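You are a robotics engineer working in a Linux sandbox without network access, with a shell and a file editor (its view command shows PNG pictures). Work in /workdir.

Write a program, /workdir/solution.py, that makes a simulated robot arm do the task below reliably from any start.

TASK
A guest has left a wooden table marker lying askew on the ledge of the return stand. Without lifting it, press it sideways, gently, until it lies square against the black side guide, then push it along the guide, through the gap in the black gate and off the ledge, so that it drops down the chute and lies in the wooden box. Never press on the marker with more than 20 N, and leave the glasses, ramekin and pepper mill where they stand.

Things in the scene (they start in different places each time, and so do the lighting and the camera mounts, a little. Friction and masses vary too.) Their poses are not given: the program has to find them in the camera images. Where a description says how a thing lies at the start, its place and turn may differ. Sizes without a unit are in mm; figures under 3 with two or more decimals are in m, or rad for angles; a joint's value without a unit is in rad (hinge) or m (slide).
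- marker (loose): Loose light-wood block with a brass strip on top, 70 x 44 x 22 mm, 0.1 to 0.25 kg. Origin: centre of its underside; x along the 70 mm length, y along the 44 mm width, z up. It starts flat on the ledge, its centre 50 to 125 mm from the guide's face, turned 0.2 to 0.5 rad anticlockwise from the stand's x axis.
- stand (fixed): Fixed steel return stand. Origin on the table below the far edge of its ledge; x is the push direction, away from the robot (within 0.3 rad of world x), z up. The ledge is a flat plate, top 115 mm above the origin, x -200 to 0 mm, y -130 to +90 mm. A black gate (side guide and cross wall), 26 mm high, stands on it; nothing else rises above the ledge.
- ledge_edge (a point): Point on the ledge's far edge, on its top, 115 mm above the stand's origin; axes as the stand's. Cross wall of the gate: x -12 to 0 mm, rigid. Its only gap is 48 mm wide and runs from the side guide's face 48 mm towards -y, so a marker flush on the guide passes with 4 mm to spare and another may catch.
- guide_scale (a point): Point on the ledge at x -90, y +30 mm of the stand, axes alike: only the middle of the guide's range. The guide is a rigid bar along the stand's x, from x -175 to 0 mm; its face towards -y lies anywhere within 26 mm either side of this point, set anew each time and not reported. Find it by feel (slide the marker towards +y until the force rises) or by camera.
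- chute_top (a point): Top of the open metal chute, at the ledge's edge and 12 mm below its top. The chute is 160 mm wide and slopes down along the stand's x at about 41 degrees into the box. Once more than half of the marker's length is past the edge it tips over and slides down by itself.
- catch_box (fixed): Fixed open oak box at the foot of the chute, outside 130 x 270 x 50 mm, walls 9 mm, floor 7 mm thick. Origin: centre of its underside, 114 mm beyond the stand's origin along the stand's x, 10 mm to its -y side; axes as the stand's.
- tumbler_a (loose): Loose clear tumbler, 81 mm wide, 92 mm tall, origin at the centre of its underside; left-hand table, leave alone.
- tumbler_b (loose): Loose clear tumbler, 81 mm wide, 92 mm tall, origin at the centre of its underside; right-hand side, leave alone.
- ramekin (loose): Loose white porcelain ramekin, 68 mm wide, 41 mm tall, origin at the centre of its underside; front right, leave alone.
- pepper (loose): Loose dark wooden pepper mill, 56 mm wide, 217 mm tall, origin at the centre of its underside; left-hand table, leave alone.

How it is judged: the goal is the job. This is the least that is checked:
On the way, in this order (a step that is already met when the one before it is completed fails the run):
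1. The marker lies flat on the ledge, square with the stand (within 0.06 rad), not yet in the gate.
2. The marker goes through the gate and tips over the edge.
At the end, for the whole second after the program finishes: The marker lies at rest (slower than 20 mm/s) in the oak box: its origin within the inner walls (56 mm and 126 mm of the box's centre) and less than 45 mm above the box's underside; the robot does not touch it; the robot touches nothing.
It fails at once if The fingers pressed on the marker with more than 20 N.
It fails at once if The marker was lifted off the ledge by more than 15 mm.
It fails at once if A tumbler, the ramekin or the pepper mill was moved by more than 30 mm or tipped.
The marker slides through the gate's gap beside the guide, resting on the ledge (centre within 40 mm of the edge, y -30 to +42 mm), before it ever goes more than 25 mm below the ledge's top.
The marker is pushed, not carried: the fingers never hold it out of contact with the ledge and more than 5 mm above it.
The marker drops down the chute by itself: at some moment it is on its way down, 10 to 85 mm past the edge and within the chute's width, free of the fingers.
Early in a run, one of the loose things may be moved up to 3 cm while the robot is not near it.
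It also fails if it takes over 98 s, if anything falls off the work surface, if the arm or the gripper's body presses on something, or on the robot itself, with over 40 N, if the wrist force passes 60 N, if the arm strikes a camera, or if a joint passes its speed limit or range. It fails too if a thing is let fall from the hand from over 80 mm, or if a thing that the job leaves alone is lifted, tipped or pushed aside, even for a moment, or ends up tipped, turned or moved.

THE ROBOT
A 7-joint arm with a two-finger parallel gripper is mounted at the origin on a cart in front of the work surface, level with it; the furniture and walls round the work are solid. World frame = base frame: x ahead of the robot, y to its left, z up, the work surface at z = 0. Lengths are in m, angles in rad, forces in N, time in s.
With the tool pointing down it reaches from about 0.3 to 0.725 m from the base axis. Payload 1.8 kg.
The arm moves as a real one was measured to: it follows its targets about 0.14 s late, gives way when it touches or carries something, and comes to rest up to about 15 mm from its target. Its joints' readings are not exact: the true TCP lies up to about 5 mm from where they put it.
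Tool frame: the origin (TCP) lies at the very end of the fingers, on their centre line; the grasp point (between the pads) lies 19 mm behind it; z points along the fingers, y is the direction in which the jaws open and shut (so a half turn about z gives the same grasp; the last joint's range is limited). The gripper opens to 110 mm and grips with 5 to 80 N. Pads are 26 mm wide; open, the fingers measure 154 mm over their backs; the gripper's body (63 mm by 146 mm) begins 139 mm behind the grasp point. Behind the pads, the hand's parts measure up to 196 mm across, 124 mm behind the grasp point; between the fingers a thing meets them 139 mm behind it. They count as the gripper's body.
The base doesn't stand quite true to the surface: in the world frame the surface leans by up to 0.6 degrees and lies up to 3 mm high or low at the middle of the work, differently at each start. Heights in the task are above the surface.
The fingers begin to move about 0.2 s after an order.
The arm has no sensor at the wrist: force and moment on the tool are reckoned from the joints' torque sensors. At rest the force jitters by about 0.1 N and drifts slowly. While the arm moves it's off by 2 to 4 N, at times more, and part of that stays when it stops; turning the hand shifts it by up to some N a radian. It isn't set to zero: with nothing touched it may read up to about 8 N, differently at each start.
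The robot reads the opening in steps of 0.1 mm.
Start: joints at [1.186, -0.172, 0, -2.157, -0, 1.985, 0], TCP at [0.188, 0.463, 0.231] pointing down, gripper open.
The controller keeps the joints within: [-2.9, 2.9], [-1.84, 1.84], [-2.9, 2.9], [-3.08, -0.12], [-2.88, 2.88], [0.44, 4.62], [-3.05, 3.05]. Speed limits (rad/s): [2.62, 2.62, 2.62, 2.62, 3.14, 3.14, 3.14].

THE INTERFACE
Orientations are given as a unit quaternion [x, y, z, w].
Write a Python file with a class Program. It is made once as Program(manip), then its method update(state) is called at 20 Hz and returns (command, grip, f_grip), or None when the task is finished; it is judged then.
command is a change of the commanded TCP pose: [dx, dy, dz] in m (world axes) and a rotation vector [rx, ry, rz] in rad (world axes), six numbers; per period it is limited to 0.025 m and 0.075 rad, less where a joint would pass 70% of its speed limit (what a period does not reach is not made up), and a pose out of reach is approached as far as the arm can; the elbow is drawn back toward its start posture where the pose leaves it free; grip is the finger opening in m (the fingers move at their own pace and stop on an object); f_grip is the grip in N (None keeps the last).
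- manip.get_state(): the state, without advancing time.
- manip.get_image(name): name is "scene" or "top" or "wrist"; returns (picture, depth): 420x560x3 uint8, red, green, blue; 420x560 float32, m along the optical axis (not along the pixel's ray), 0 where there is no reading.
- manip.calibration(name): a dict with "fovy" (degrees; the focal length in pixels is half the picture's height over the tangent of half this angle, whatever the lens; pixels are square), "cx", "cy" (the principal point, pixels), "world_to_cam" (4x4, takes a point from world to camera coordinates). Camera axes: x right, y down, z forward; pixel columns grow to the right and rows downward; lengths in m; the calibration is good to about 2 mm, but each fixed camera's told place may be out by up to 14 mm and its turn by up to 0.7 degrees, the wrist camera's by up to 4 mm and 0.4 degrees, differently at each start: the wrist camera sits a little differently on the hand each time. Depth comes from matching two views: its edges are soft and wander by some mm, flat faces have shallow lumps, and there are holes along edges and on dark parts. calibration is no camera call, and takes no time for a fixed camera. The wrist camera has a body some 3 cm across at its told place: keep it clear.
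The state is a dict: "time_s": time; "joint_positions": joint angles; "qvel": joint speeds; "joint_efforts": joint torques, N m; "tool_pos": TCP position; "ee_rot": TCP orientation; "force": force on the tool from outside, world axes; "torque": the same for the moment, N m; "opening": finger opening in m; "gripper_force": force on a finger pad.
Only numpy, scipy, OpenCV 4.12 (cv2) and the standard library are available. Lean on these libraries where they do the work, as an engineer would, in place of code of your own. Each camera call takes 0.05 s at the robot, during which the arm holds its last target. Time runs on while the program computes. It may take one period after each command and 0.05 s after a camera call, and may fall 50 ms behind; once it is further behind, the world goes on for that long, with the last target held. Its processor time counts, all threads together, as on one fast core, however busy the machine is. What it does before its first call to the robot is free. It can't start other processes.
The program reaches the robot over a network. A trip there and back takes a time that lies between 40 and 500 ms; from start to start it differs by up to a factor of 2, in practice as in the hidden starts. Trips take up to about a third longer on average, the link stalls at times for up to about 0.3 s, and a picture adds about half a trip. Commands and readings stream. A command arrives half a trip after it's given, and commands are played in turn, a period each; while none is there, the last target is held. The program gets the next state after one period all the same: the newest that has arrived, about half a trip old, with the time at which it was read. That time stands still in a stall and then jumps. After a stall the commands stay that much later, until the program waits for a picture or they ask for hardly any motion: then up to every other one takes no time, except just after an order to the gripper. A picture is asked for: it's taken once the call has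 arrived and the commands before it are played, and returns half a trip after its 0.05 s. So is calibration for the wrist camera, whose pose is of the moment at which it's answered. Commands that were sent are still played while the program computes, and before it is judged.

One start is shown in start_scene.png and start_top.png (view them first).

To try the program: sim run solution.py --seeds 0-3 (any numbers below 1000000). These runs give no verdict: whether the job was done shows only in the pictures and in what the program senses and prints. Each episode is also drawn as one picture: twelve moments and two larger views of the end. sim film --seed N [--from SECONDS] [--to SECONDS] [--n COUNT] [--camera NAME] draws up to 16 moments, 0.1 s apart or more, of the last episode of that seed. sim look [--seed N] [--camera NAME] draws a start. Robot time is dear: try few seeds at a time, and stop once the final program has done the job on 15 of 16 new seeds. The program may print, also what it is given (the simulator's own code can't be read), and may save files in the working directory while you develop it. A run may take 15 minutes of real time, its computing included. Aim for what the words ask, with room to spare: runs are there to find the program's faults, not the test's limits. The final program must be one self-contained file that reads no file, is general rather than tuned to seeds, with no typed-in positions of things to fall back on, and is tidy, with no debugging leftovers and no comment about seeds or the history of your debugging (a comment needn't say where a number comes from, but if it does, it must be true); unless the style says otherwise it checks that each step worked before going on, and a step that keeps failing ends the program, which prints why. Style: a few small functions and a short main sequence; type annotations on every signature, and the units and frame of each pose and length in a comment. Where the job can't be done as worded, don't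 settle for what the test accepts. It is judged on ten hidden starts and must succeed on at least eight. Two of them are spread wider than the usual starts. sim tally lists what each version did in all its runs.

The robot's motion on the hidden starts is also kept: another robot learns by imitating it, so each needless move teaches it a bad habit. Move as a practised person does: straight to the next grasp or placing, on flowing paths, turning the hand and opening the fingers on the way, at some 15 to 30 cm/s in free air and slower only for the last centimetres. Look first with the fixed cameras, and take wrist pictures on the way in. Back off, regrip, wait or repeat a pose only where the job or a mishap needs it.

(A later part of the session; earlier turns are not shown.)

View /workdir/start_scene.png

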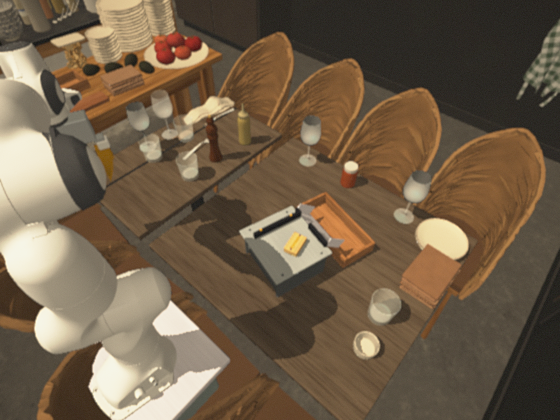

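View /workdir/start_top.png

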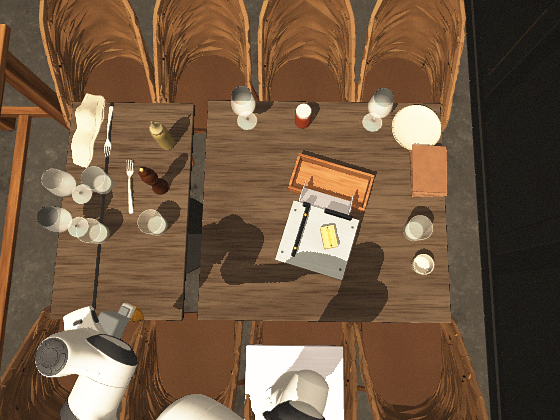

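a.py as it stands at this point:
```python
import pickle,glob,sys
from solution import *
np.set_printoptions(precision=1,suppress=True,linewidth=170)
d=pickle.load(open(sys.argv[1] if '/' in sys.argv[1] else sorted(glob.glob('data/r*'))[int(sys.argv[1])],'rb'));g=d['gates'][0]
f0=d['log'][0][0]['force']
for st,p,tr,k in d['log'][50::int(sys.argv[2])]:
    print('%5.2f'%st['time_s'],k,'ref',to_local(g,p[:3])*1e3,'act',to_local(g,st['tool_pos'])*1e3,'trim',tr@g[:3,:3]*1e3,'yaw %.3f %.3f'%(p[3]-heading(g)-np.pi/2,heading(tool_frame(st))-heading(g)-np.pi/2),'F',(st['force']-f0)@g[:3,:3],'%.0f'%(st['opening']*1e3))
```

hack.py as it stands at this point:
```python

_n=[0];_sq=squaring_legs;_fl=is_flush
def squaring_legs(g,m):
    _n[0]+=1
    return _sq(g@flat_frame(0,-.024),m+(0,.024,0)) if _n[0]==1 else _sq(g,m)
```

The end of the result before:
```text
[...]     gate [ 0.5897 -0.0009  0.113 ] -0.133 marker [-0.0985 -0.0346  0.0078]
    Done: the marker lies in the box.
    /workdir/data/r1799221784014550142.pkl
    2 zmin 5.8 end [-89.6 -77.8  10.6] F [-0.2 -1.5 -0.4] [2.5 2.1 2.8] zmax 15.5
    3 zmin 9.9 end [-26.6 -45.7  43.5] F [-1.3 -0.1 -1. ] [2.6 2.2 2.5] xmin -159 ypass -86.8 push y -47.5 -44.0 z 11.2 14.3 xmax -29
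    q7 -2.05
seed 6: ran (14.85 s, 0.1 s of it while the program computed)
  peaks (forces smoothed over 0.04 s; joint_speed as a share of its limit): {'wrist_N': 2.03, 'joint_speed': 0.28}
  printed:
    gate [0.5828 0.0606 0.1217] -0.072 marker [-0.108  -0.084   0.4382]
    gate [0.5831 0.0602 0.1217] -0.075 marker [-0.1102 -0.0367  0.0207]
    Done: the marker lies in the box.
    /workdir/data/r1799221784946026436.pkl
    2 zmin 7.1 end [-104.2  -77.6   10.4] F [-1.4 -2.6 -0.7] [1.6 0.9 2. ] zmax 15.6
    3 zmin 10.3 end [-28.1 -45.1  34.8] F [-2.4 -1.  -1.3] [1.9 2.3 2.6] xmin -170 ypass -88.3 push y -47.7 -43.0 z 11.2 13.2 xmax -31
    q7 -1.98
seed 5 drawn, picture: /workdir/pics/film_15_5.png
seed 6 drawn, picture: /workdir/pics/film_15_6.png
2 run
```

```bash
cd /workdir; sed -i 's/flat_frame(0,-.024),m+(0,.024,0)/flat_frame(0,-.045),m+(0,.045,0)/; s/flat_frame(0,-.018)/flat_frame(0,m[1]+.028)/' m2.py; sim run m2.py --seeds 2-3
```

```text
seed 2: ran (24.18 s, 0.22 s of it while the program computed)
  peaks (forces smoothed over 0.04 s; joint_speed as a share of its limit): {'wrist_N': 13.97, 'joint_speed': 0.27}
  printed:
    gate [0.6277 0.0044 0.1163] -0.246 marker [-0.0953 -0.0956  0.3922]
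    gate [0.626  0.0032 0.1159] -0.249 marker [-0.0957 -0.0556  0.0045]
    Attempt 1: the marker caught on its way through the gate.
    gate [0.6271 0.0048 0.1153] -0.244 marker [-0.0456 -0.056  -0.0025]
    gate [0.6263 0.0039 0.1147] -0.25 marker [-0.0464 -0.0222  0.0178]
    Done: the marker lies in the box.
    /workdir/data/r1799221855352421950.pkl
    2 zmin 6.3 end [-91.1 -95.2   9. ] F [-2.2 -2.7  0.2] [0.5 1.3 4. ] zmax 15.8
    3 zmin 9.6 end [-92.2 -66.9 119.8] F [-13.6  -2.5  -0.9] [0.4 0.6 8.9] xmin -158 ypass -95.8 push y -66.9 -52.2 z 11.7 119.8 xmax -85
    q7 -1.91
seed 3: ran (24.24 s, 0.11 s of it while the program computed)
  peaks (forces smoothed over 0.04 s; joint_speed as a share of its limit): {'wrist_N': 14.16, 'joint_speed': 0.31}
  printed:
    gate [ 0.5789 -0.0706  0.115 ] 0.051 marker [-0.0961 -0.0821  0.4783]
    gate [ 0.5769 -0.0708  0.1147] 0.049 marker [-0.0968 -0.0571  0.0548]
    Attempt 1: the marker caught on its way through the gate.
    gate [ 0.5786 -0.0696  0.114 ] 0.054 marker [-0.0463 -0.0578 -0.0063]
    gate [ 0.5782 -0.07    0.1153] 0.05 marker [-0.0481 -0.0222  0.0026]
    Done: the marker lies in the box.
    /workdir/data/r1799221854639185762.pkl
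    2 zmin 6.0 end [-86.  -95.9  11.6] F [-2.1 -2.2  0.7] [1.2 1.2 2.8] zmax 14.9
    3 zmin 7.7 end [-90.3 -73.9 117.1] F [-13.6  -2.1  -2. ] [1.6 0.6 7.2] xmin -154 ypass -102.7 push y -73.9 -54.2 z 11.5 117.1 xmax -82
    q7 -2.48
seed 2 drawn, picture: /workdir/pics/film_17_2.png
seed 3 drawn, picture: /workdir/pics/film_17_3.png
2 run
```

```bash
cd /workdir; sed -n '1,175p' solution.py; awk 'length>105' solution.py; sim run solution.py --seeds 100-107
```

```text
"""Square a table marker against the side guide, then push it through the gate into the box.

Lengths are in m, angles in rad, forces in N, times in s. Frames are 4x4 matrices to the world:
  stand frame: on the ledge's top at its far edge, x along the push, z up.
  gate frame:  the stand frame shifted along y, so that y = 0 is the guide's face.
A hand pose is [x, y, z, yaw]: the TCP, and the heading of the tool's x axis (its camera side).
A rectangle's pose is [x, y, yaw] of its centre.
"""
from collections import deque
from typing import Any, Generator, Iterator, Optional, Sequence

import cv2
import numpy as np
from scipy.optimize import least_squares
from scipy.spatial.transform import Rotation

Array = np.ndarray
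Commands = Iterator[Array]          # one change of the commanded pose per period
Leg = tuple[Array, float]           # world hand pose to go to, and the speed (m/s) of getting there

PERIOD = 0.05                       # s
LEDGE_SIZE = (0.200, 0.220)         # m, stand x and y
LEDGE_CENTRE = (-0.100, -0.020)     # m, stand frame
LEDGE_HEIGHT = 0.115                # m above the table
GUIDE_WIDTH = 0.012                 # m, gate y
WALL_X = -0.012                     # m, gate x of the cross wall's near face
MARKER_SIZE = (0.070, 0.044)        # m, marker x and y
FINGER_FRONT = 0.012                # m, tool x: TCP to the fingers' flat side
FINGER_BACK = 0.007                 # m, tool y: a finger's thickness level with the marker's top

OPEN, SPREAD, SHUT = 0.110, 0.034, 0.0            # m, openings to look, to square and to push out
LOOK_HEIGHT, PUSH_HEIGHT = 0.095, 0.012           # m, TCP above the ledge
FAST, NEAR, SLIDE, CREEP = 0.28, 0.15, 0.05, 0.02  # m/s
PRESS_DEPTH = 0.011                 # m, target beyond flush; the arm gives way at about 0.5 N/mm
FORCE_LIMIT = 7.0                   # N, resistance that ends a push
GRIP_FORCE = 10.0                   # N
TRIM_RATE = 1.5                     # 1/s
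ATTEMPTS = 3


class Failure(Exception):
    """A step did not work; the message says why."""


# ---------------------------------------------------------------- geometry

def make_frame(rotation: Rotation, origin: Sequence[float]) -> Array:
    """4x4 frame from its rotation and its origin (m) in the parent frame."""
    frame = np.eye(4)
    frame[:3, :3], frame[:3, 3] = rotation.as_matrix(), origin
    return frame


def flat_frame(x: float, y: float, z: float = 0.0, yaw: float = 0.0) -> Array:
    """Frame at (x, y, z) (m) in the parent frame, turned by yaw (rad) about its z."""
    return make_frame(Rotation.from_euler("z", yaw), (x, y, z))


def heading(frame: Array) -> float:
    """Heading (rad) of a frame's x axis in its parent frame."""
    return float(np.arctan2(frame[1, 0], frame[0, 0]))


def to_local(frame: Array, points: Array) -> Array:
    """Points (m) of the parent frame, expressed in `frame`."""
    return (points - frame[:3, 3]) @ frame[:3, :3]


def tool_frame(state: dict) -> Array:
    """The tool's frame in the world, as the joints read it."""
    return make_frame(Rotation.from_quat(state["ee_rot"]), state["tool_pos"])


def hand_pose(frame: Array, x: float, y: float, z: float, turn: float = 0.0) -> Array:
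    """World hand pose at (x, y, z) (m) of `frame`, facing its +y, turned on by `turn` (rad)."""
    return np.r_[(frame @ (x, y, z, 1.0))[:3], heading(frame) + np.pi / 2 + turn]


# -------------------------------------------------------------- perception

def point_cloud(depth: Array, lens: dict, camera: Array) -> Array:
    """World point (m) of each pixel, NaN without a reading; `camera` is the camera's frame."""
    focal = depth.shape[0] / 2 / np.tan(np.radians(lens["fovy"]) / 2)
    row, col = np.indices(depth.shape)
    z = np.where(depth > 0, depth, np.nan)
    points = np.dstack([(col - lens["cx"]) / focal * z, (row - lens["cy"]) / focal * z, z])
    return points @ camera[:3, :3].T + camera[:3, 3]


def within(points: Array, low: Sequence[float], high: Sequence[float]) -> Array:
    """Mask of the points inside a box with the corners low and high (m, the points' frame)."""
    return ((points > low) & (points < high)).all(axis=-1)


def largest_blob(mask: Array, points: Array, thinnest: int, name: str) -> Array:
    """Points of the mask's largest patch, without the parts under `thinnest` pixels wide."""
    solid = cv2.morphologyEx(mask.astype(np.uint8), cv2.MORPH_CLOSE, np.ones((3, 3)))
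    solid = cv2.morphologyEx(solid, cv2.MORPH_OPEN, np.ones((thinnest, thinnest)))
    count, labels, stats, _ = cv2.connectedComponentsWithStats(solid)
    if count < 2:
        raise Failure(f"the {name} is not in view")
    return points[mask & (labels == 1 + stats[1:, cv2.CC_STAT_AREA].argmax())]


def fit_rectangle(points: Array, size: Sequence[float], yaw: float, slack: float, name: str) -> Array:
    """Pose, in the points' frame, of the rectangle of `size` (m) they fill to within `slack` (m).

    Of the four equal headings, the one nearest to `yaw` (rad) is taken.
    """
    def in_rectangle(pose: Array) -> Array:
        return to_local(flat_frame(pose[0], pose[1], yaw=pose[2]), points)[:, :2]

    def overhang(pose: Array) -> Array:
        return np.maximum(np.abs(in_rectangle(pose)) - 0.46 * np.array(size), 0.0).ravel()

    centre, _, degrees = cv2.minAreaRect(points[:, :2].astype(np.float32))
    yaw += (np.radians(degrees) - yaw + np.pi / 4) % (np.pi / 2) - np.pi / 4
    pose = least_squares(overhang, (*centre, yaw), loss="soft_l1", f_scale=0.002,
                         x_scale=(0.001, 0.001, 0.03), max_nfev=12).x
    extent = np.ptp(np.percentile(in_rectangle(pose), (1, 99), axis=0), axis=0)
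    if np.abs(extent - size).max() > slack:
        raise Failure(f"what should be the {name} measures {np.round(extent * 1000)} mm")
    return pose


def level_with_ledge(cloud: Array, frame: Array) -> Array:
    """A rough stand frame, raised and tilted so that z = 0 is the ledge seen in the world cloud."""
    local = to_local(frame, cloud[::3, ::3])
    top = local[within(local, (-0.18, -0.11, -0.05), (-0.03, 0.07, 0.05))]
    if len(top) < 100:
        raise Failure("the ledge is not in view")
    terms = np.c_[top[:, :2], np.ones(len(top))]
    plane = np.array([0.0, 0.0, np.median(top[:, 2])])
    for band in (0.008, 0.004, 0.003):  # m
        flat = np.abs(terms @ plane - top[:, 2]) < band
        plane = np.linalg.lstsq(terms[flat], top[flat, 2], rcond=None)[0]
    return frame @ make_frame(Rotation.from_rotvec((plane[1], -plane[0], 0.0)), (0, 0, plane[2]))


def find_stand(cloud: Array) -> Array:
    """Stand frame from the top camera's world cloud, as good as that camera's mount."""
    raised = within(cloud, (0.2, -0.4, LEDGE_HEIGHT - 0.035), (0.8, 0.4, LEDGE_HEIGHT + 0.06))
    points = largest_blob(raised, cloud, 15, "stand")
    height = np.median(points[:, 2])
    x, y, yaw = fit_rectangle(points[points[:, 2] > height - 0.008], LEDGE_SIZE, 0.0, 0.04, "ledge")
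    rough = flat_frame(x, y, height, yaw) @ flat_frame(-LEDGE_CENTRE[0], -LEDGE_CENTRE[1])
    return level_with_ledge(cloud, rough)


def is_wooden(image: Array) -> Array:
    """Mask of the pixels that are yellow or brown, not grey or black."""
    return image[..., 0].astype(int) - image[..., 2] > 38


def marker_points(image: Array, cloud: Array, frame: Array) -> Array:
    """Points (m) of the marker's top in `frame`, a stand or gate frame."""
    local = to_local(frame, cloud)
    raised = within(local, (-0.22, -0.21, 0.012), (0.04, 0.09, 0.030))
    return largest_blob(raised & is_wooden(image), local, 5, "marker")


def find_gate(image: Array, cloud: Array, stand: Array) -> Array:
    """Gate frame from a wrist picture and a rough stand frame."""
    frame = level_with_ledge(cloud, stand)
    local = to_local(frame, cloud)
    tops = local[~is_wooden(image) & within(local, (-0.22, -0.16, 0.020), (0.05, 0.13, 0.032))]
    slices = [tops[np.abs(tops[:, 0] - x) < 0.004, :2] for x in np.arange(-0.19, -0.045, 0.008)]
    slices = [s[s[:, 1] > np.percentile(s[:, 1], 90) - 0.02] for s in slices if len(s) > 30]
    if len(slices) < 8:
        raise Failure("the guide is not in view")
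    x, y = np.array([np.percentile(s, (3, 97), axis=0).mean(axis=0) for s in slices]).T
    slope, offset = least_squares(lambda line: np.polyval(line, x) - y, (0.0, np.median(y)),
                                  loss="cauchy", f_scale=0.001).x
    face = flat_frame(0.0, offset - GUIDE_WIDTH / 2, yaw=np.arctan(slope))
    return frame @ face @ flat_frame(np.percentile(to_local(face, tops)[:, 0], 99), 0.0)
seed 100: ran (14.88 s, 0.11 s of it while the program computed)
  peaks (forces smoothed over 0.04 s; joint_speed as a share of its limit): {'wrist_N': 4.18, 'joint_speed': 0.27}
  printed:
    Done: the marker lies in the box.
seed 101: ran (17.77 s, 0.16 s of it while the program computed)
  peaks (forces smoothed over 0.04 s; joint_speed as a share of its limit): {'wrist_N': 3.17, 'joint_speed': 0.34}
  printed:
    Done: the marker lies in the box.
seed 102: ran (15.57 s, 0.11 s of it while the program computed)
  peaks (forces smoothed over 0.04 s; joint_speed as a share of its limit): {'wrist_N': 4.53, 'joint_speed': 0.28}
  printed:
    Done: the marker lies in the box.
seed 103: ran (14.91 s, 0.11 s of it while the program computed)
  peaks (forces smoothed over 0.04 s; joint_speed as a share of its limit): {'wrist_N': 2.21, 'joint_speed': 0.33}
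  printed:
    Done: the marker lies in the box.
seed 104: ran (15.68 s, 0.06 s of it while the program computed)
  peaks (forces smoothed over 0.04 s; joint_speed as a share of its limit): {'wrist_N': 4.42, 'joint_speed': 0.26}
  printed:
    Done: the marker lies in the box.
seed 105: ran (15.16 s, 0.11 s of it while the program computed)
  peaks (forces smoothed over 0.04 s; joint_speed as a share of its limit): {'wrist_N': 6.84, 'joint_speed': 0.3}
  printed:
    Done: the marker lies in the box.
seed 106: ran (15.11 s, 0.11 s of it while the program computed)
  peaks (forces smoothed over 0.04 s; joint_speed as a share of its limit): {'wrist_N': 4.75, 'joint_speed': 0.32}
  printed:
    Done: the marker lies in the box.
seed 107: ran (16.78 s, 0.16 s of it while the program computed)
  peaks (forces smoothed over 0.04 s; joint_speed as a share of its limit): {'wrist_N': 2.82, 'joint_speed': 0.35}
  printed:
    Done: the marker lies in the box.
seed 100 drawn, picture: /workdir/pics/film_25_100.png
seed 101 drawn, picture: /workdir/pics/film_25_101.png
seed 102 drawn, picture: /workdir/pics/film_25_102.png
seed 103 drawn, picture: /workdir/pics/film_25_103.png
seed 104 drawn, picture: /workdir/pics/film_25_104.png
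seed 105 drawn, picture: /workdir/pics/film_25_105.png
seed 106 drawn, picture: /workdir/pics/film_25_106.png
seed 107 drawn, picture: /workdir/pics/film_25_107.png
8 run
```

```bash
cd /workdir; sim run solution.py --seeds 108-115 | grep -v drawn; python - <<'E'
import cv2,glob,numpy as np
ims=[]
for s in range(100,116):
    f=sorted(glob.glob(f'pics/film_*_{s}.png'))[-1];im=cv2.imread(f)[675:,:]
    ims.append(cv2.resize(im,None,fx=.5,fy=.5,interpolation=cv2.INTER_AREA))
ims+= [ims[0]*0]*2
cv2.imwrite('o.png',np.vstack([np.hstack(ims[i:i+3]) for i in range(0,18,3)]))
E
sim tally
```

View /workdir/o.png

View /workdir/pics/film_25_101.png

```text
seed 108: ran (15.02 s, 0.17 s of it while the program computed)
  peaks (forces smoothed over 0.04 s; joint_speed as a share of its limit): {'wrist_N': 3.11, 'joint_speed': 0.28}
  printed:
    Done: the marker lies in the box.
seed 109: ran (15.38 s, 0.17 s of it while the program computed)
  peaks (forces smoothed over 0.04 s; joint_speed as a share of its limit): {'wrist_N': 4.2, 'joint_speed': 0.28}
  printed:
    Done: the marker lies in the box.
seed 110: ran (16.4 s, 0.12 s of it while the program computed)
  peaks (forces smoothed over 0.04 s; joint_speed as a share of its limit): {'wrist_N': 3.57, 'joint_speed': 0.29}
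  printed:
    Done: the marker lies in the box.
seed 111: ran (15.7 s, 0.11 s of it while the program computed)
  peaks (forces smoothed over 0.04 s; joint_speed as a share of its limit): {'wrist_N': 3.37, 'joint_speed': 0.32}
  printed:
    Done: the marker lies in the box.
seed 112: ran (14.03 s)
  peaks (forces smoothed over 0.04 s; joint_speed as a share of its limit): {'wrist_N': 5.46, 'joint_speed': 0.25}
  printed:
    Done: the marker lies in the box.
seed 113: ran (17.14 s, 0.06 s of it while the program computed)
  peaks (forces smoothed over 0.04 s; joint_speed as a share of its limit): {'wrist_N': 4.91, 'joint_speed': 0.3}
  printed:
    Done: the marker lies in the box.
seed 114: ran (15.98 s, 0.05 s of it while the program computed)
  peaks (forces smoothed over 0.04 s; joint_speed as a share of its limit): {'wrist_N': 2.31, 'joint_speed': 0.31}
  printed:
    Done: the marker lies in the box.
seed 115: ran (21.62 s, 0.05 s of it while the program computed)
  peaks (forces smoothed over 0.04 s; joint_speed as a share of its limit): {'wrist_N': 18.52, 'joint_speed': 0.33}
  printed:
    Attempt 1: the marker is not seen in the box.
    Attempt 2: what should be the marker measures [8. 7.] mm.
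    Attempt 3: what should be the marker measures [8. 9.] mm.
    Stopped: 3 attempts failed.
8 run
version 1, probe.py: 4 runs, on seeds 0-3; peak wrist force 0 N, highest fall 0 mm, largest shift of a thing to be left alone 0 mm
version 2, probe2.py: 2 runs, on seeds 1-2; peak wrist force 1 N, highest fall 0 mm, largest shift of a thing to be left alone 0 mm
version 3, dev.py: 2 runs, on seeds 1-2; peak wrist force 7 N, highest fall 21 mm, largest shift of a thing to be left alone 0 mm
version 4, dev.py: 4 runs, on seeds 0-3; peak wrist force 6 N, highest fall 23 mm, largest shift of a thing to be left alone 0 mm
version 5, m1.py: 1 runs, on seeds 4; peak wrist force 6 N, highest fall 22 mm, largest shift of a thing to be left alone 0 mm
version 6, m2.py: 2 runs, on seeds 5-6; peak wrist force 2 N, highest fall 23 mm, largest shift of a thing to be left alone 0 mm
version 7, m2.py: 2 runs, on seeds 2-3; peak wrist force 14 N, highest fall 19 mm, largest shift of a thing to be left alone 0 mm
version 8, solution.py as it stands: 16 runs, on seeds 100-115; peak wrist force 18 N, highest fall 25 mm, largest shift of a thing to be left alone 0 mm
```

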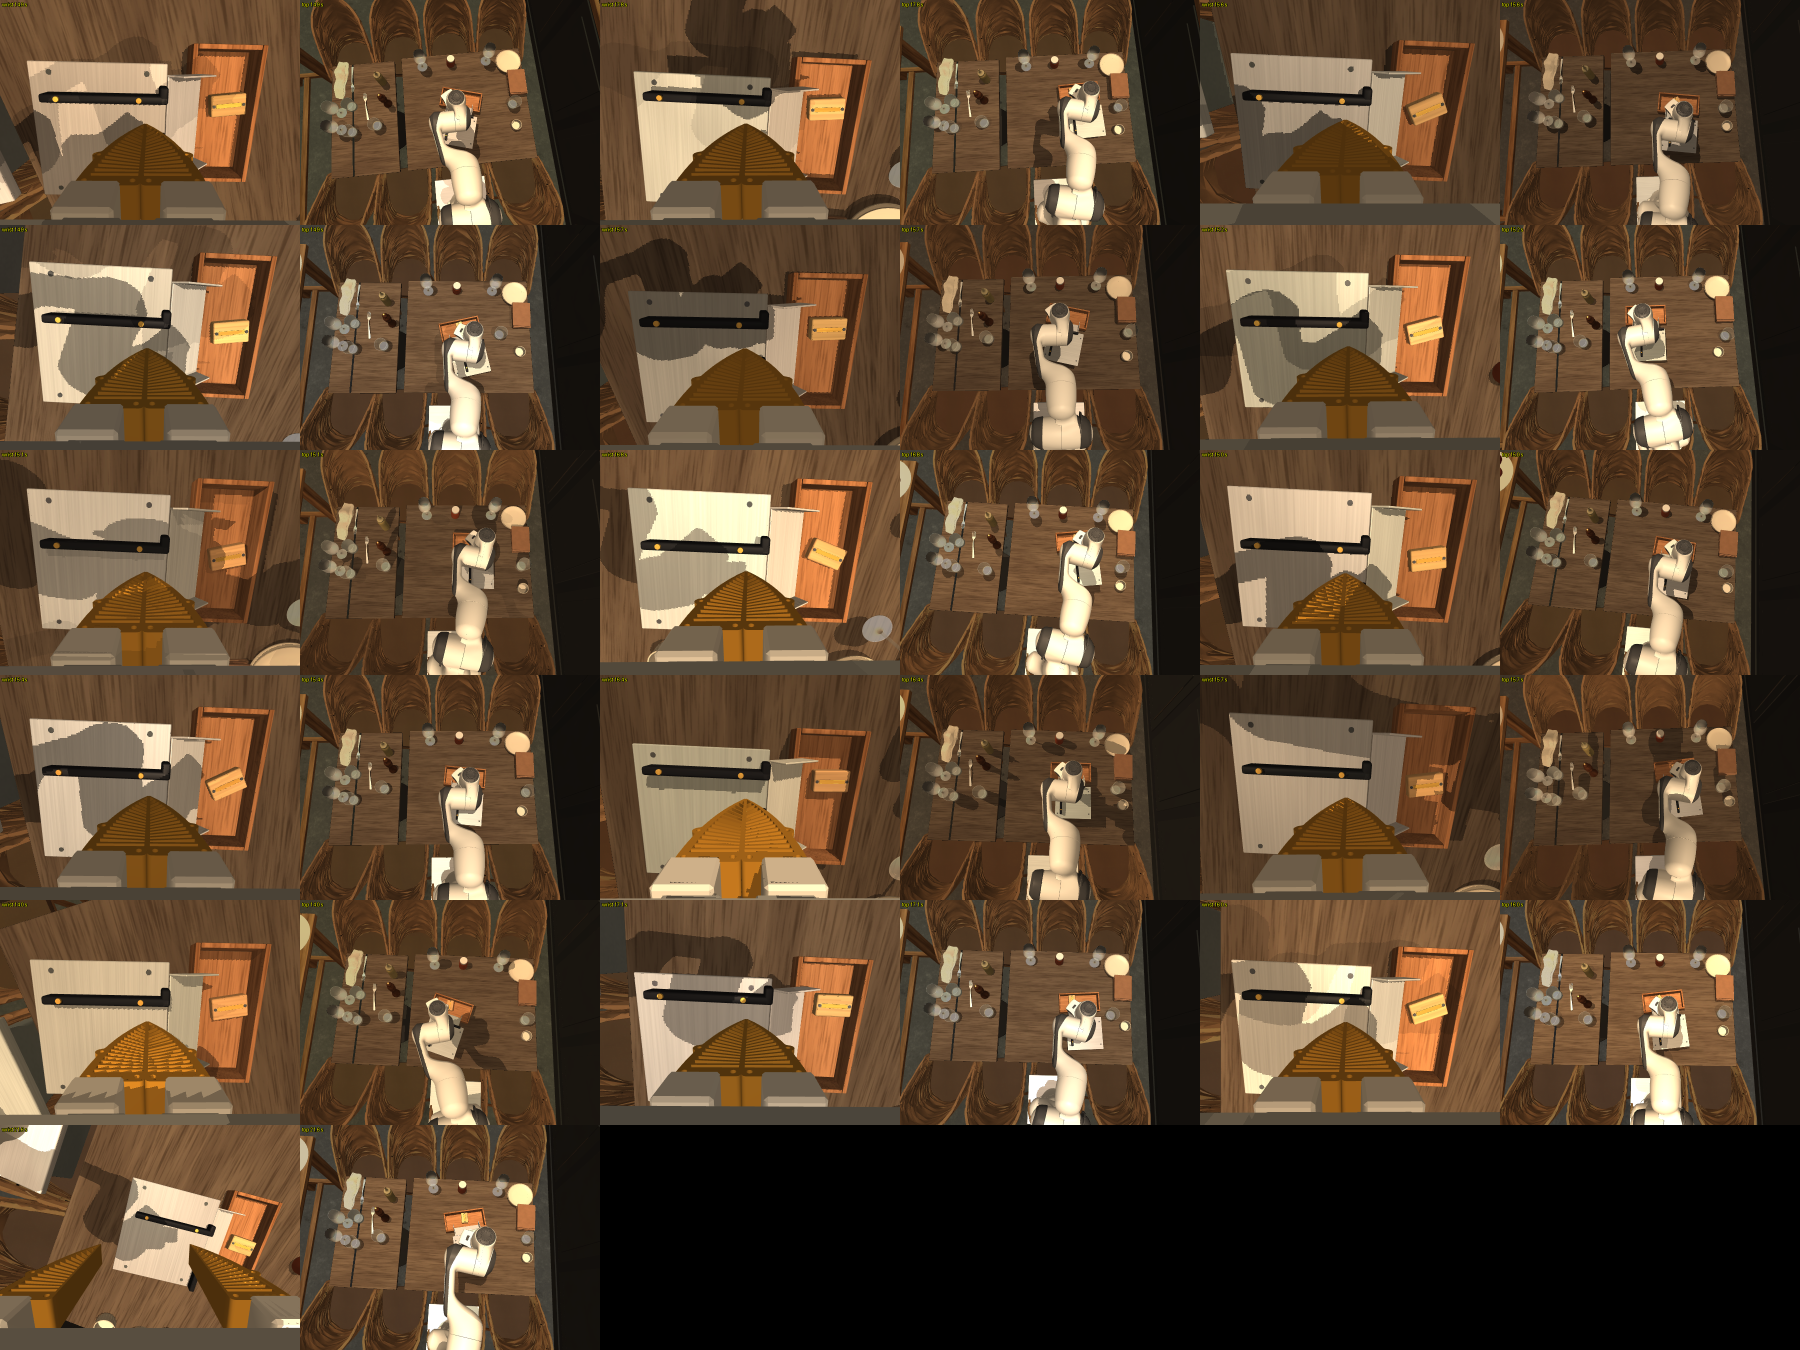

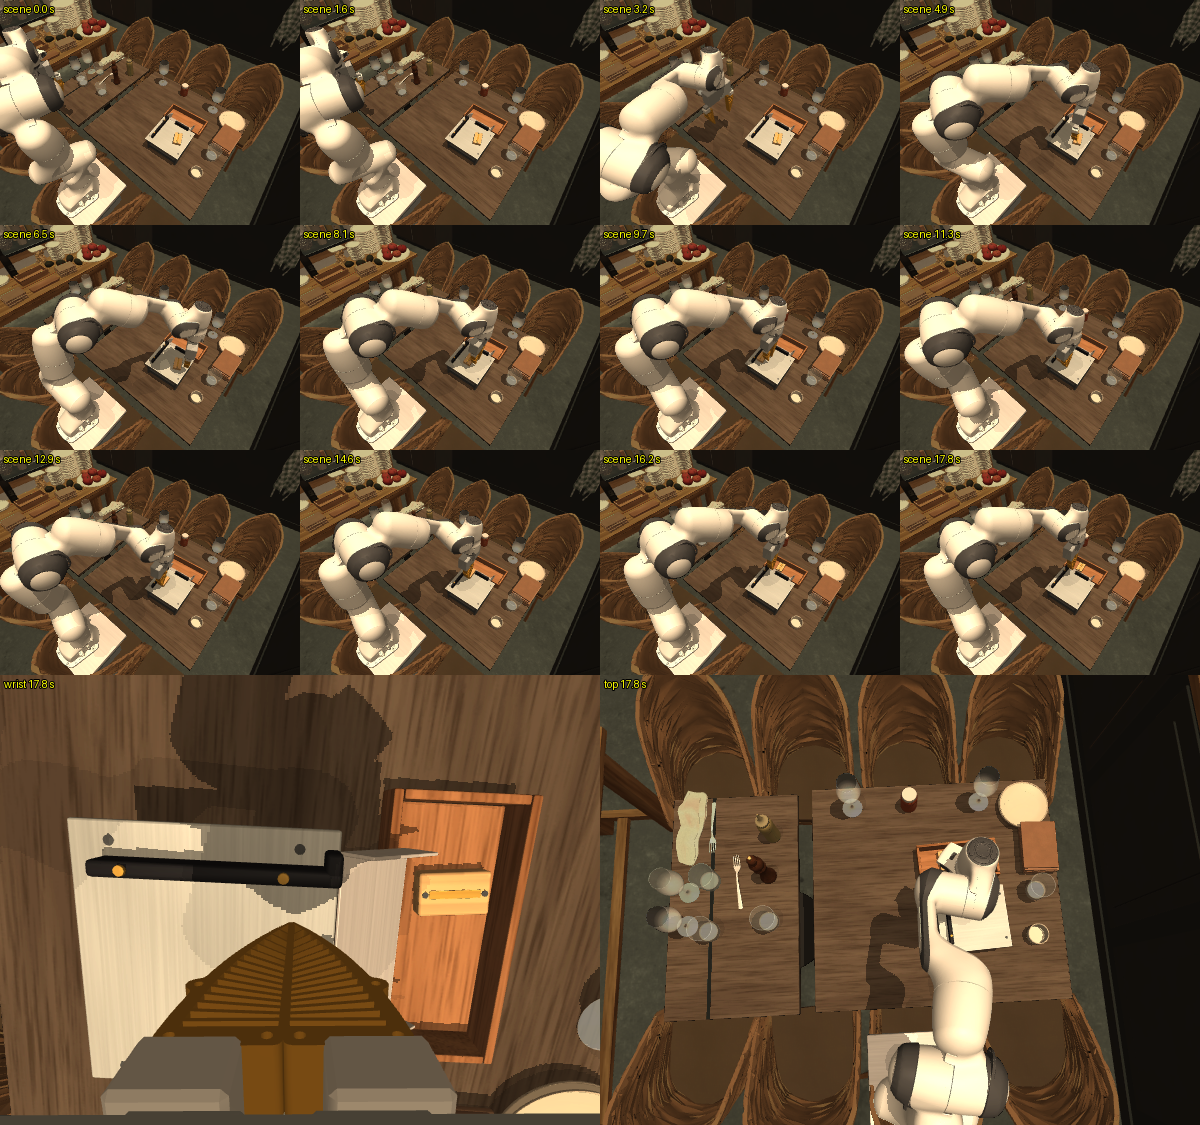

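```bash
cd /workdir; sim film --seed 115 --from 11.5 --to 16.5 --n 16 --camera wrist; cp $(ls -t pics/part* | head -1) f.png; cat solution.py tail.py > dev.py; sim run dev.py --seeds 115; python a.py -1 2 | sed -n '40,125p'
```

View /workdir/f.png

```text
picture: /workdir/pics/part_1_115.png
seed 115: ran (36.31 s, 0.38 s of it while the program computed)
  peaks (forces smoothed over 0.04 s; joint_speed as a share of its limit): {'wrist_N': 25.7, 'joint_speed': 0.33}
  printed:
    gate [ 0.5857 -0.0421  0.1116] 0.193 marker [-0.0942 -0.0747  0.4006]
    gate [ 0.5872 -0.0429  0.111 ] 0.189 marker [-0.1001 -0.0225 -0.0038]
    Attempt 1: the marker is not seen in the box.
    gate [ 0.5856 -0.0407  0.1097] 0.195 marker [-0.0028 -0.0237  0.062 ]
    gate [ 0.5902 -0.0416  0.11  ] 0.189 marker [-0.0031 -0.0223  0.0292]
    Attempt 2: the marker is not seen in the box.
    gate [ 0.5869 -0.0399  0.1109] 0.196 marker [-0.0088 -0.0069  0.1605]
    gate [ 0.588  -0.0421  0.1107] 0.188 marker [-0.0058 -0.022   0.0251]
    Attempt 3: the marker is not seen in the box.
    Stopped: 3 attempts failed.
    /workdir/data/r1799222164184527132.pkl
    2 zmin 5.4 end [-92.2 -60.5  13.3] F [-1.9 -3.5 -0.4] [0.4 2.1 2.5] zmax 15.7
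    3 zmin 9.2 end [-39.3 -37.3  41.6] F [ -9.7 -17.5  -0.7] [1.  1.3 5.2] xmin -156 ypass -73.9 push y -58.6 -37.3 z 11.4 41.6 xmax -47
    q7 -2.5
seed 115 drawn, picture: /workdir/pics/film_34_115.png
1 run
 7.36 2 ref [-94.2 -45.1  12. ] act [-92.2 -60.6  13.3] trim [-7.6 -4.1  6.5] yaw 0.000 0.009 F [ 1.4 -4.1 -1.6] 34
 7.45 2 ref [-94.2 -45.   12. ] act [-92.2 -60.5  13.3] trim [-7.8 -4.2  6.3] yaw 0.000 0.009 F [ 1.5 -4.7 -1.2] 34
 8.00 3 ref [-102.3  -49.8   18.3] act [-92.2 -60.4  13.3] trim [ 0. -0.  0.] yaw -0.000 0.007 F [ 2.1 -5.2 -1. ] 34
 8.10 3 ref [-103.7  -53.5   17.9] act [-92.2 -60.4  13.3] trim [ 0. -0.  0.] yaw -0.001 0.007 F [ 2.  -5.3 -1. ] 34
 8.21 3 ref [-106.7  -60.8   17.2] act [-92.2 -60.4  13.3] trim [ 0. -0.  0.] yaw -0.002 0.007 F [ 2.1 -5.3 -1.1] 34
 8.31 3 ref [-111.9  -68.1   16.4] act [-92.3 -60.5  13.2] trim [ 0. -0.  0.] yaw -0.004 0.007 F [ 2.4 -4.9 -1. ] 34
 8.41 3 ref [-120.5  -71.8   16.1] act [-92.6 -60.6  13.1] trim [ 0. -0.  0.] yaw -0.004 0.006 F [ 1.8 -2.6 -0.6] 22
 8.51 3 ref [-131.8  -72.5   16. ] act [-94.3 -61.   12.5] trim [ 0. -0.  0.] yaw -0.005 0.004 F [ 1.3 -0.1  0.1] 3
 8.61 3 ref [-143.7  -72.4   15.9] act [-98.3 -63.4  11.1] trim [ 0. -0.  0.] yaw -0.005 -0.004 F [ 1.5 -0.5 -0. ] 0
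 8.68 3 ref [-153.9  -71.2   15.8] act [-102.1  -66.4   10.2] trim [ 0. -0.  0.] yaw -0.004 -0.009 F [ 1.3 -1.2  0.4] 0
 8.81 3 ref [-159.6  -67.    15.3] act [-113.   -72.     8.7] trim [ 0. -0.  0.] yaw -0.001 -0.017 F [ 2.2 -1.5 -0.3] 0
 8.89 3 ref [-161.   -60.    14.5] act [-122.   -74.     8.2] trim [ 0. -0.  0.] yaw 0.004 -0.019 F [ 2.4 -1.2  0.5] 0
 9.01 3 ref [-161.   -52.1   13.6] act [-135.5  -74.4    8.5] trim [ 0. -0.  0.] yaw 0.009 -0.021 F [ 1.7 -1.7  0.6] 0
 9.11 3 ref [-161.   -44.1   12.8] act [-145.4  -72.1    9.3] trim [ 0. -0.  0.] yaw 0.015 -0.020 F [ 1.5 -1.9  0.2] 0
 9.20 3 ref [-160.8  -36.5   11.9] act [-151.5  -67.5   10. ] trim [ 0. -0.  0.] yaw 0.020 -0.017 F [ 0.8 -1.9  0.5] 0
 9.30 3 ref [-159.2  -31.    11.3] act [-154.6  -60.    10.1] trim [-0.5  0.   0.3] yaw 0.024 -0.007 F [-0.  -4.1 -0.3] 0
 9.40 3 ref [-155.6  -28.7   11.1] act [-154.4  -59.5   10.6] trim [-1.5  0.1  0.9] yaw 0.025 0.009 F [ 0.2 -9.  -0.7] 0
 9.50 3 ref [-150.8  -28.4   11. ] act [-154.3  -59.2   10.3] trim [-2.5  0.1  1.5] yaw 0.025 0.017 F [ -0.2 -11.8   0.3] 0
 9.61 3 ref [-145.9  -28.4   11. ] act [-153.9  -59.    10.4] trim [-3.5  0.2  2.1] yaw 0.025 0.024 F [ -0.6 -13.8   0. ] 0
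 9.71 3 ref [-141.2  -28.4   11.1] act [-153.7  -58.9   10.6] trim [-4.6  0.2  2.7] yaw 0.025 0.028 F [ -1.4 -14.7  -0.5] 0
 9.80 3 ref [-136.9  -28.4   11.1] act [-153.6  -58.9   10.7] trim [-5.8  0.3  3.2] yaw 0.025 0.030 F [ -1.8 -15.3  -0.5] 0
 9.91 3 ref [-132.9  -28.4   11.1] act [-153.5  -58.9   10.8] trim [-6.9  0.5  3.8] yaw 0.025 0.030 F [ -2.5 -15.9  -0.8] 0
10.01 3 ref [-128.9  -28.3   11.1] act [-153.4  -58.9   10.8] trim [-8.   1.8  4.2] yaw 0.025 0.031 F [ -2.9 -16.2  -1. ] 0
10.11 3 ref [-124.9  -28.3   11.1] act [-153.2  -58.9   11. ] trim [-9.2  4.4  4.4] yaw 0.025 0.031 F [ -3.9 -16.4  -1.2] 0
10.21 3 ref [-120.9  -28.2   11.1] act [-152.7  -58.9   11.4] trim [-8.7  7.6  4.5] yaw 0.025 0.031 F [ -4.  -16.3  -1.6] 0
10.30 3 ref [-116.9  -28.2   11.1] act [-151.4  -58.8   12.3] trim [-7.9 11.6  4.4] yaw 0.025 0.031 F [ -4.4 -16.4  -1.7] 0
10.41 3 ref [-112.9  -28.1   11.1] act [-149.2  -58.7   13.9] trim [-7.9 11.7  4. ] yaw 0.025 0.030 F [ -4.9 -16.7  -1.1] 0
10.51 3 ref [-108.9  -28.1   11.1] act [-146.5  -58.5   15.5] trim [-7.9 11.7  3.4] yaw 0.025 0.030 F [ -5.7 -17.4  -0.7] 0
10.61 3 ref [-104.9  -28.    11.1] act [-142.9  -58.2   17. ] trim [-7.9 11.7  2.6] yaw 0.025 0.029 F [ -6.  -18.6   0.1] 0
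10.71 3 ref [-100.9  -28.    11.1] act [-138.5  -57.8   18.3] trim [-7.9 11.7  1.6] yaw 0.025 0.028 F [ -5.3 -17.5   1.2] 0
10.81 3 ref [-96.9 -28.   11.1] act [-133.9  -57.7   19.4] trim [-7.9 11.7  0.4] yaw 0.025 0.029 F [ -5.8 -17.2   2.5] 0
10.91 3 ref [-92.9 -27.9  11.2] act [-129.9  -57.7   19.7] trim [-7.9 11.7 -0.9] yaw 0.025 0.030 F [ -6.3 -17.1   2.4] 0
10.97 3 ref [-88.9 -27.9  11.2] act [-127.4  -57.7   19.5] trim [-7.9 11.7 -2.2] yaw 0.025 0.030 F [ -5.8 -17.6   2.6] 0
11.10 3 ref [-84.9 -27.8  11.2] act [-123.2  -57.9   18.3] trim [-7.9 11.7 -3.3] yaw 0.025 0.030 F [ -5.8 -17.3   2.3] 0
11.21 3 ref [-80.9 -27.8  11.2] act [-119.9  -58.2   16.4] trim [-7.9 11.7 -4.1] yaw 0.025 0.031 F [ -5.2 -17.6   1.7] 0
11.28 3 ref [-76.9 -27.7  11.2] act [-117.7  -58.4   14.7] trim [-7.9 11.7 -4.7] yaw 0.025 0.031 F [ -5.3 -17.8   1. ] 0
11.41 3 ref [-72.9 -27.7  11.2] act [-114.2  -58.5   11.2] trim [-7.9 11.7 -4.9] yaw 0.025 0.031 F [ -6.4 -18.5   1.1] 0
11.51 3 ref [-68.9 -27.6  11.2] act [-110.   -59.2   10.5] trim [-7.9 11.7 -4.7] yaw 0.025 0.031 F [ -6.2 -14.7   2.5] 0
11.60 3 ref [-64.9 -27.6  11.2] act [-105.5  -58.6   10.8] trim [-7.9 11.7 -4.7] yaw 0.025 0.032 F [ -6.6 -18.3   0.9] 0
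11.71 3 ref [-60.9 -27.5  11.2] act [-101.2  -59.    10.6] trim [-7.9 11.7 -4.6] yaw 0.025 0.032 F [ -6.3 -15.7   3. ] 0
11.80 3 ref [-56.9 -27.5  11.2] act [-97.2 -58.9  10.7] trim [-7.9 11.7 -4.5] yaw 0.025 0.033 F [ -6.  -15.9   1.9] 0
11.91 3 ref [-52.9 -27.4  11.2] act [-92.8 -59.   10.6] trim [-7.9 11.7 -4.4] yaw 0.025 0.033 F [ -6.5 -15.3   2.8] 0
12.01 3 ref [-48.9 -27.4  11.2] act [-89.  -59.   10.7] trim [-7.9 11.7 -4.3] yaw 0.025 0.033 F [ -6.7 -15.2   2.6] 0
12.11 3 ref [-44.9 -27.3  11.3] act [-85.2 -59.   10.7] trim [-7.9 11.7 -4.2] yaw 0.025 0.034 F [ -6.1 -15.4   2.4] 0
12.20 3 ref [-40.9 -27.3  11.3] act [-81.7 -59.   10.7] trim [-7.9 11.7 -4.1] yaw 0.025 0.034 F [ -5.9 -15.8   2. ] 0
12.31 3 ref [-36.9 -27.2  11.3] act [-77.5 -59.   10.7] trim [-7.9 11.7 -4. ] yaw 0.025 0.034 F [ -5.8 -15.2   2.2] 0
12.41 3 ref [-32.9 -27.2  11.3] act [-73.6 -59.   10.7] trim [-7.9 11.7 -4. ] yaw 0.025 0.034 F [ -5.6 -14.6   2.5] 0
12.51 3 ref [-28.9 -27.2  11.3] act [-69.7 -59.   10.7] trim [-7.9 11.7 -3.9] yaw 0.025 0.034 F [ -5.4 -15.2   2.7] 0
12.61 3 ref [-24.9 -27.1  11.4] act [-65.8 -59.   10.7] trim [-7.9 11.7 -3.8] yaw 0.025 0.034 F [ -5.1 -14.5   3.2] 0
12.71 3 ref [-21.9 -27.2  13.3] act [-61.9 -59.   10.7] trim [-7.9 11.7 -3.7] yaw 0.025 0.034 F [ -5.1 -14.1   2.3] 0
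12.80 3 ref [-21.4 -27.4  20.6] act [-58.3 -58.9  10.7] trim [-7.9 11.7 -3.7] yaw 0.025 0.035 F [ -5.2 -14.8   2. ] 0
12.90 3 ref [-23.4 -28.   33.2] act [-54.4 -58.9  10.7] trim [-7.9 11.7 -3.7] yaw 0.025 0.035 F [ -4.5 -14.2   1.9] 0
13.01 3 ref [-26.3 -28.6  46.8] act [-50.3 -58.9  10.9] trim [-7.9 11.7 -3.7] yaw 0.025 0.035 F [ -4.2 -14.2   1.2] 0
13.11 3 ref [-28.2 -29.   55.9] act [-47.5 -58.8  11.6] trim [-7.9 11.7 -3.7] yaw 0.025 0.035 F [ -3.7 -13.8  -0.6] 0
13.19 3 ref [-28.9 -29.1  59. ] act [-46.7 -58.7  14. ] trim [-7.8 11.7 -4. ] yaw 0.025 0.035 F [ -3.1 -12.4  -1.9] 0
13.31 3 ref [-28.9 -29.1  59.3] act [-45.1 -58.3  21.7] trim [-7.2 11.6 -5.2] yaw 0.025 0.035 F [ -1.8 -10.4   0.1] 0
13.41 3 ref [-28.9 -29.1  59.3] act [-43.1 -54.3  31.5] trim [-7.2 11.6 -5.2] yaw 0.025 0.034 F [-0.2 -4.3 -0.2] 0
13.51 3 ref [-28.9 -29.1  59.3] act [-38.2 -38.3  40.9] trim [-7.2 11.6 -5.2] yaw 0.025 0.034 F [-0.2 -1.2  0.6] 0
13.94 4 ref [-36.2 -17.7  53.9] act [-33.5 -20.9  49.5] trim [0. 0. 0.] yaw 0.025 0.045 F [-0.3 -1.2 -0.2] 0
14.07 4 ref [-36.1 -18.9  53.3] act [-33.6 -20.9  49.4] trim [0. 0. 0.] yaw 0.025 0.045 F [-0.3 -1.1 -0.2] 0
14.17 4 ref [-36.1 -21.6  53. ] act [-33.6 -20.9  49.4] trim [0. 0. 0.] yaw 0.025 0.045 F [-0.2 -1.1 -0.2] 0
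14.26 4 ref [-36.1 -25.1  54.8] act [-33.6 -20.9  49.5] trim [0. 0. 0.] yaw 0.025 0.045 F [-0.3 -1.1 -0.2] 0
14.37 4 ref [-36.1 -28.4  60.5] act [-33.6 -21.   49.4] trim [0. 0. 0.] yaw 0.025 0.045 F [-0.3 -0.9 -0.1] 0
14.47 4 ref [-36.1 -30.5  69.9] act [-33.9 -21.7  49.4] trim [0. 0. 0.] yaw 0.025 0.044 F [-0.2 -0.6  0. ] 0
14.57 4 ref [-36.2 -31.2  80.3] act [-34.4 -23.4  49.4] trim [0. 0. 0.] yaw 0.025 0.041 F [0.2 0.4 0.1] 0
14.67 4 ref [-36.2 -31.3  88.4] act [-35.3 -25.9  49.8] trim [0. 0. 0.] yaw 0.025 0.036 F [0.8 1.  0. ] 0
14.77 4 ref [-36.3 -31.2  92.9] act [-36.  -28.4  52.6] trim [0. 0. 0.] yaw 0.025 0.032 F [ 0.2  0.6 -0.7] 0
14.87 4 ref [-36.3 -31.2  94.4] act [-35.6 -30.6  59.1] trim [0. 0. 0.] yaw 0.025 0.028 F [ 0.4  0.7 -1. ] 0
14.97 4 ref [-36.3 -31.2  94.7] act [-34.5 -31.9  68.5] trim [0. 0. 0.] yaw 0.025 0.026 F [ 0.6 -0.3 -0.6] 0
15.07 4 ref [-36.6 -31.3  94.9] act [-33.5 -32.4  78.1] trim [0. 0. 0.] yaw 0.027 0.026 F [ 1.3 -0.7 -0.2] 0
15.17 4 ref [-39.2 -31.7  96.2] act [-33.  -32.6  85. ] trim [0. 0. 0.] yaw 0.036 0.026 F [ 1.  -0.7  0.2] 0
15.27 4 ref [-46.1 -32.8  99.9] act [-33.  -32.6  88.1] trim [0. 0. 0.] yaw 0.060 0.026 F [ 1.1 -1.  -0.2] 0
15.37 4 ref [-58.2 -34.6 106.3] act [-33.2 -32.5  88.4] trim [0. 0. 0.] yaw 0.103 0.026 F [ 1.6 -0.7 -0.8] 0
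15.44 4 ref [-72.8 -36.9 114.1] act [-33.5 -32.4  88.3] trim [0. 0. 0.] yaw 0.154 0.026 F [ 1.4 -0.7 -0.7] 1
15.57 4 ref [-85.8 -38.9 121. ] act [-35.  -32.5  88.7] trim [0. 0. 0.] yaw 0.200 0.036 F [ 2.5 -0.4 -0.5] 39
15.67 4 ref [-94.1 -40.2 125.4] act [-38.7 -34.   91.5] trim [0. 0. 0.] yaw 0.229 0.061 F [ 3.   0.  -0.7] 80
15.76 4 ref [-97.5 -40.7 127.2] act [-45.7 -36.7  96.9] trim [0. 0. 0.] yaw 0.241 0.097 F [ 2.6 -0.2 -0.3] 105
15.84 4 ref [-98.3 -40.9 127.6] act [-55.3 -39.9 103.7] trim [0. 0. 0.] yaw 0.244 0.134 F [ 2.5 -0.9  0.3] 109
15.97 4 ref [-98.3 -40.9 127.6] act [-71.6 -43.9 115.1] trim [0. 0. 0.] yaw 0.244 0.184 F [ 1.1 -0.4 -0.1] 110
16.07 4 ref [-98.3 -40.9 127.6] act [-82.1 -45.2 122.6] trim [0. 0. 0.] yaw 0.244 0.210 F [ 1.  -1.2 -0.6] 110
16.17 5 ref [-98.2 -40.9 127.5] act [-88.3 -44.8 126.8] trim [0. 0. 0.] yaw 0.244 0.225 F [ 0.7 -1.3 -0.3] 110
16.67 5 ref [-96.1 -41.7 125.4] act [-94.  -42.4 124.6] trim [-0.2  0.   0.3] yaw 0.240 0.235 F [ 2.  -0.3  0.6] 110
16.77 5 ref [-89.9 -44.3 119.3] act [-94.  -42.4 124.6] trim [-0.2  0.   0.3] yaw 0.226 0.235 F [ 2.  -0.5  0.6] 110
16.88 5 ref [-80.5 -48.1 109.8] act [-94.  -42.4 124.6] trim [-0.2  0.   0.3] yaw 0.206 0.235 F [ 2.1 -0.4  0.6] 110
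16.98 5 ref [-70.2 -52.2  99.6] act [-94.  -42.4 124.6] trim [-0.2  0.   0.3] yaw 0.185 0.235 F [ 2.1 -0.4  0.7] 108
17.07 5 ref [-60.  -56.3  89.4] act [-93.8 -42.5 124.1] trim [-0.2  0.   0.3] yaw 0.163 0.235 F [ 1.6 -0.4  0.8] 81
```

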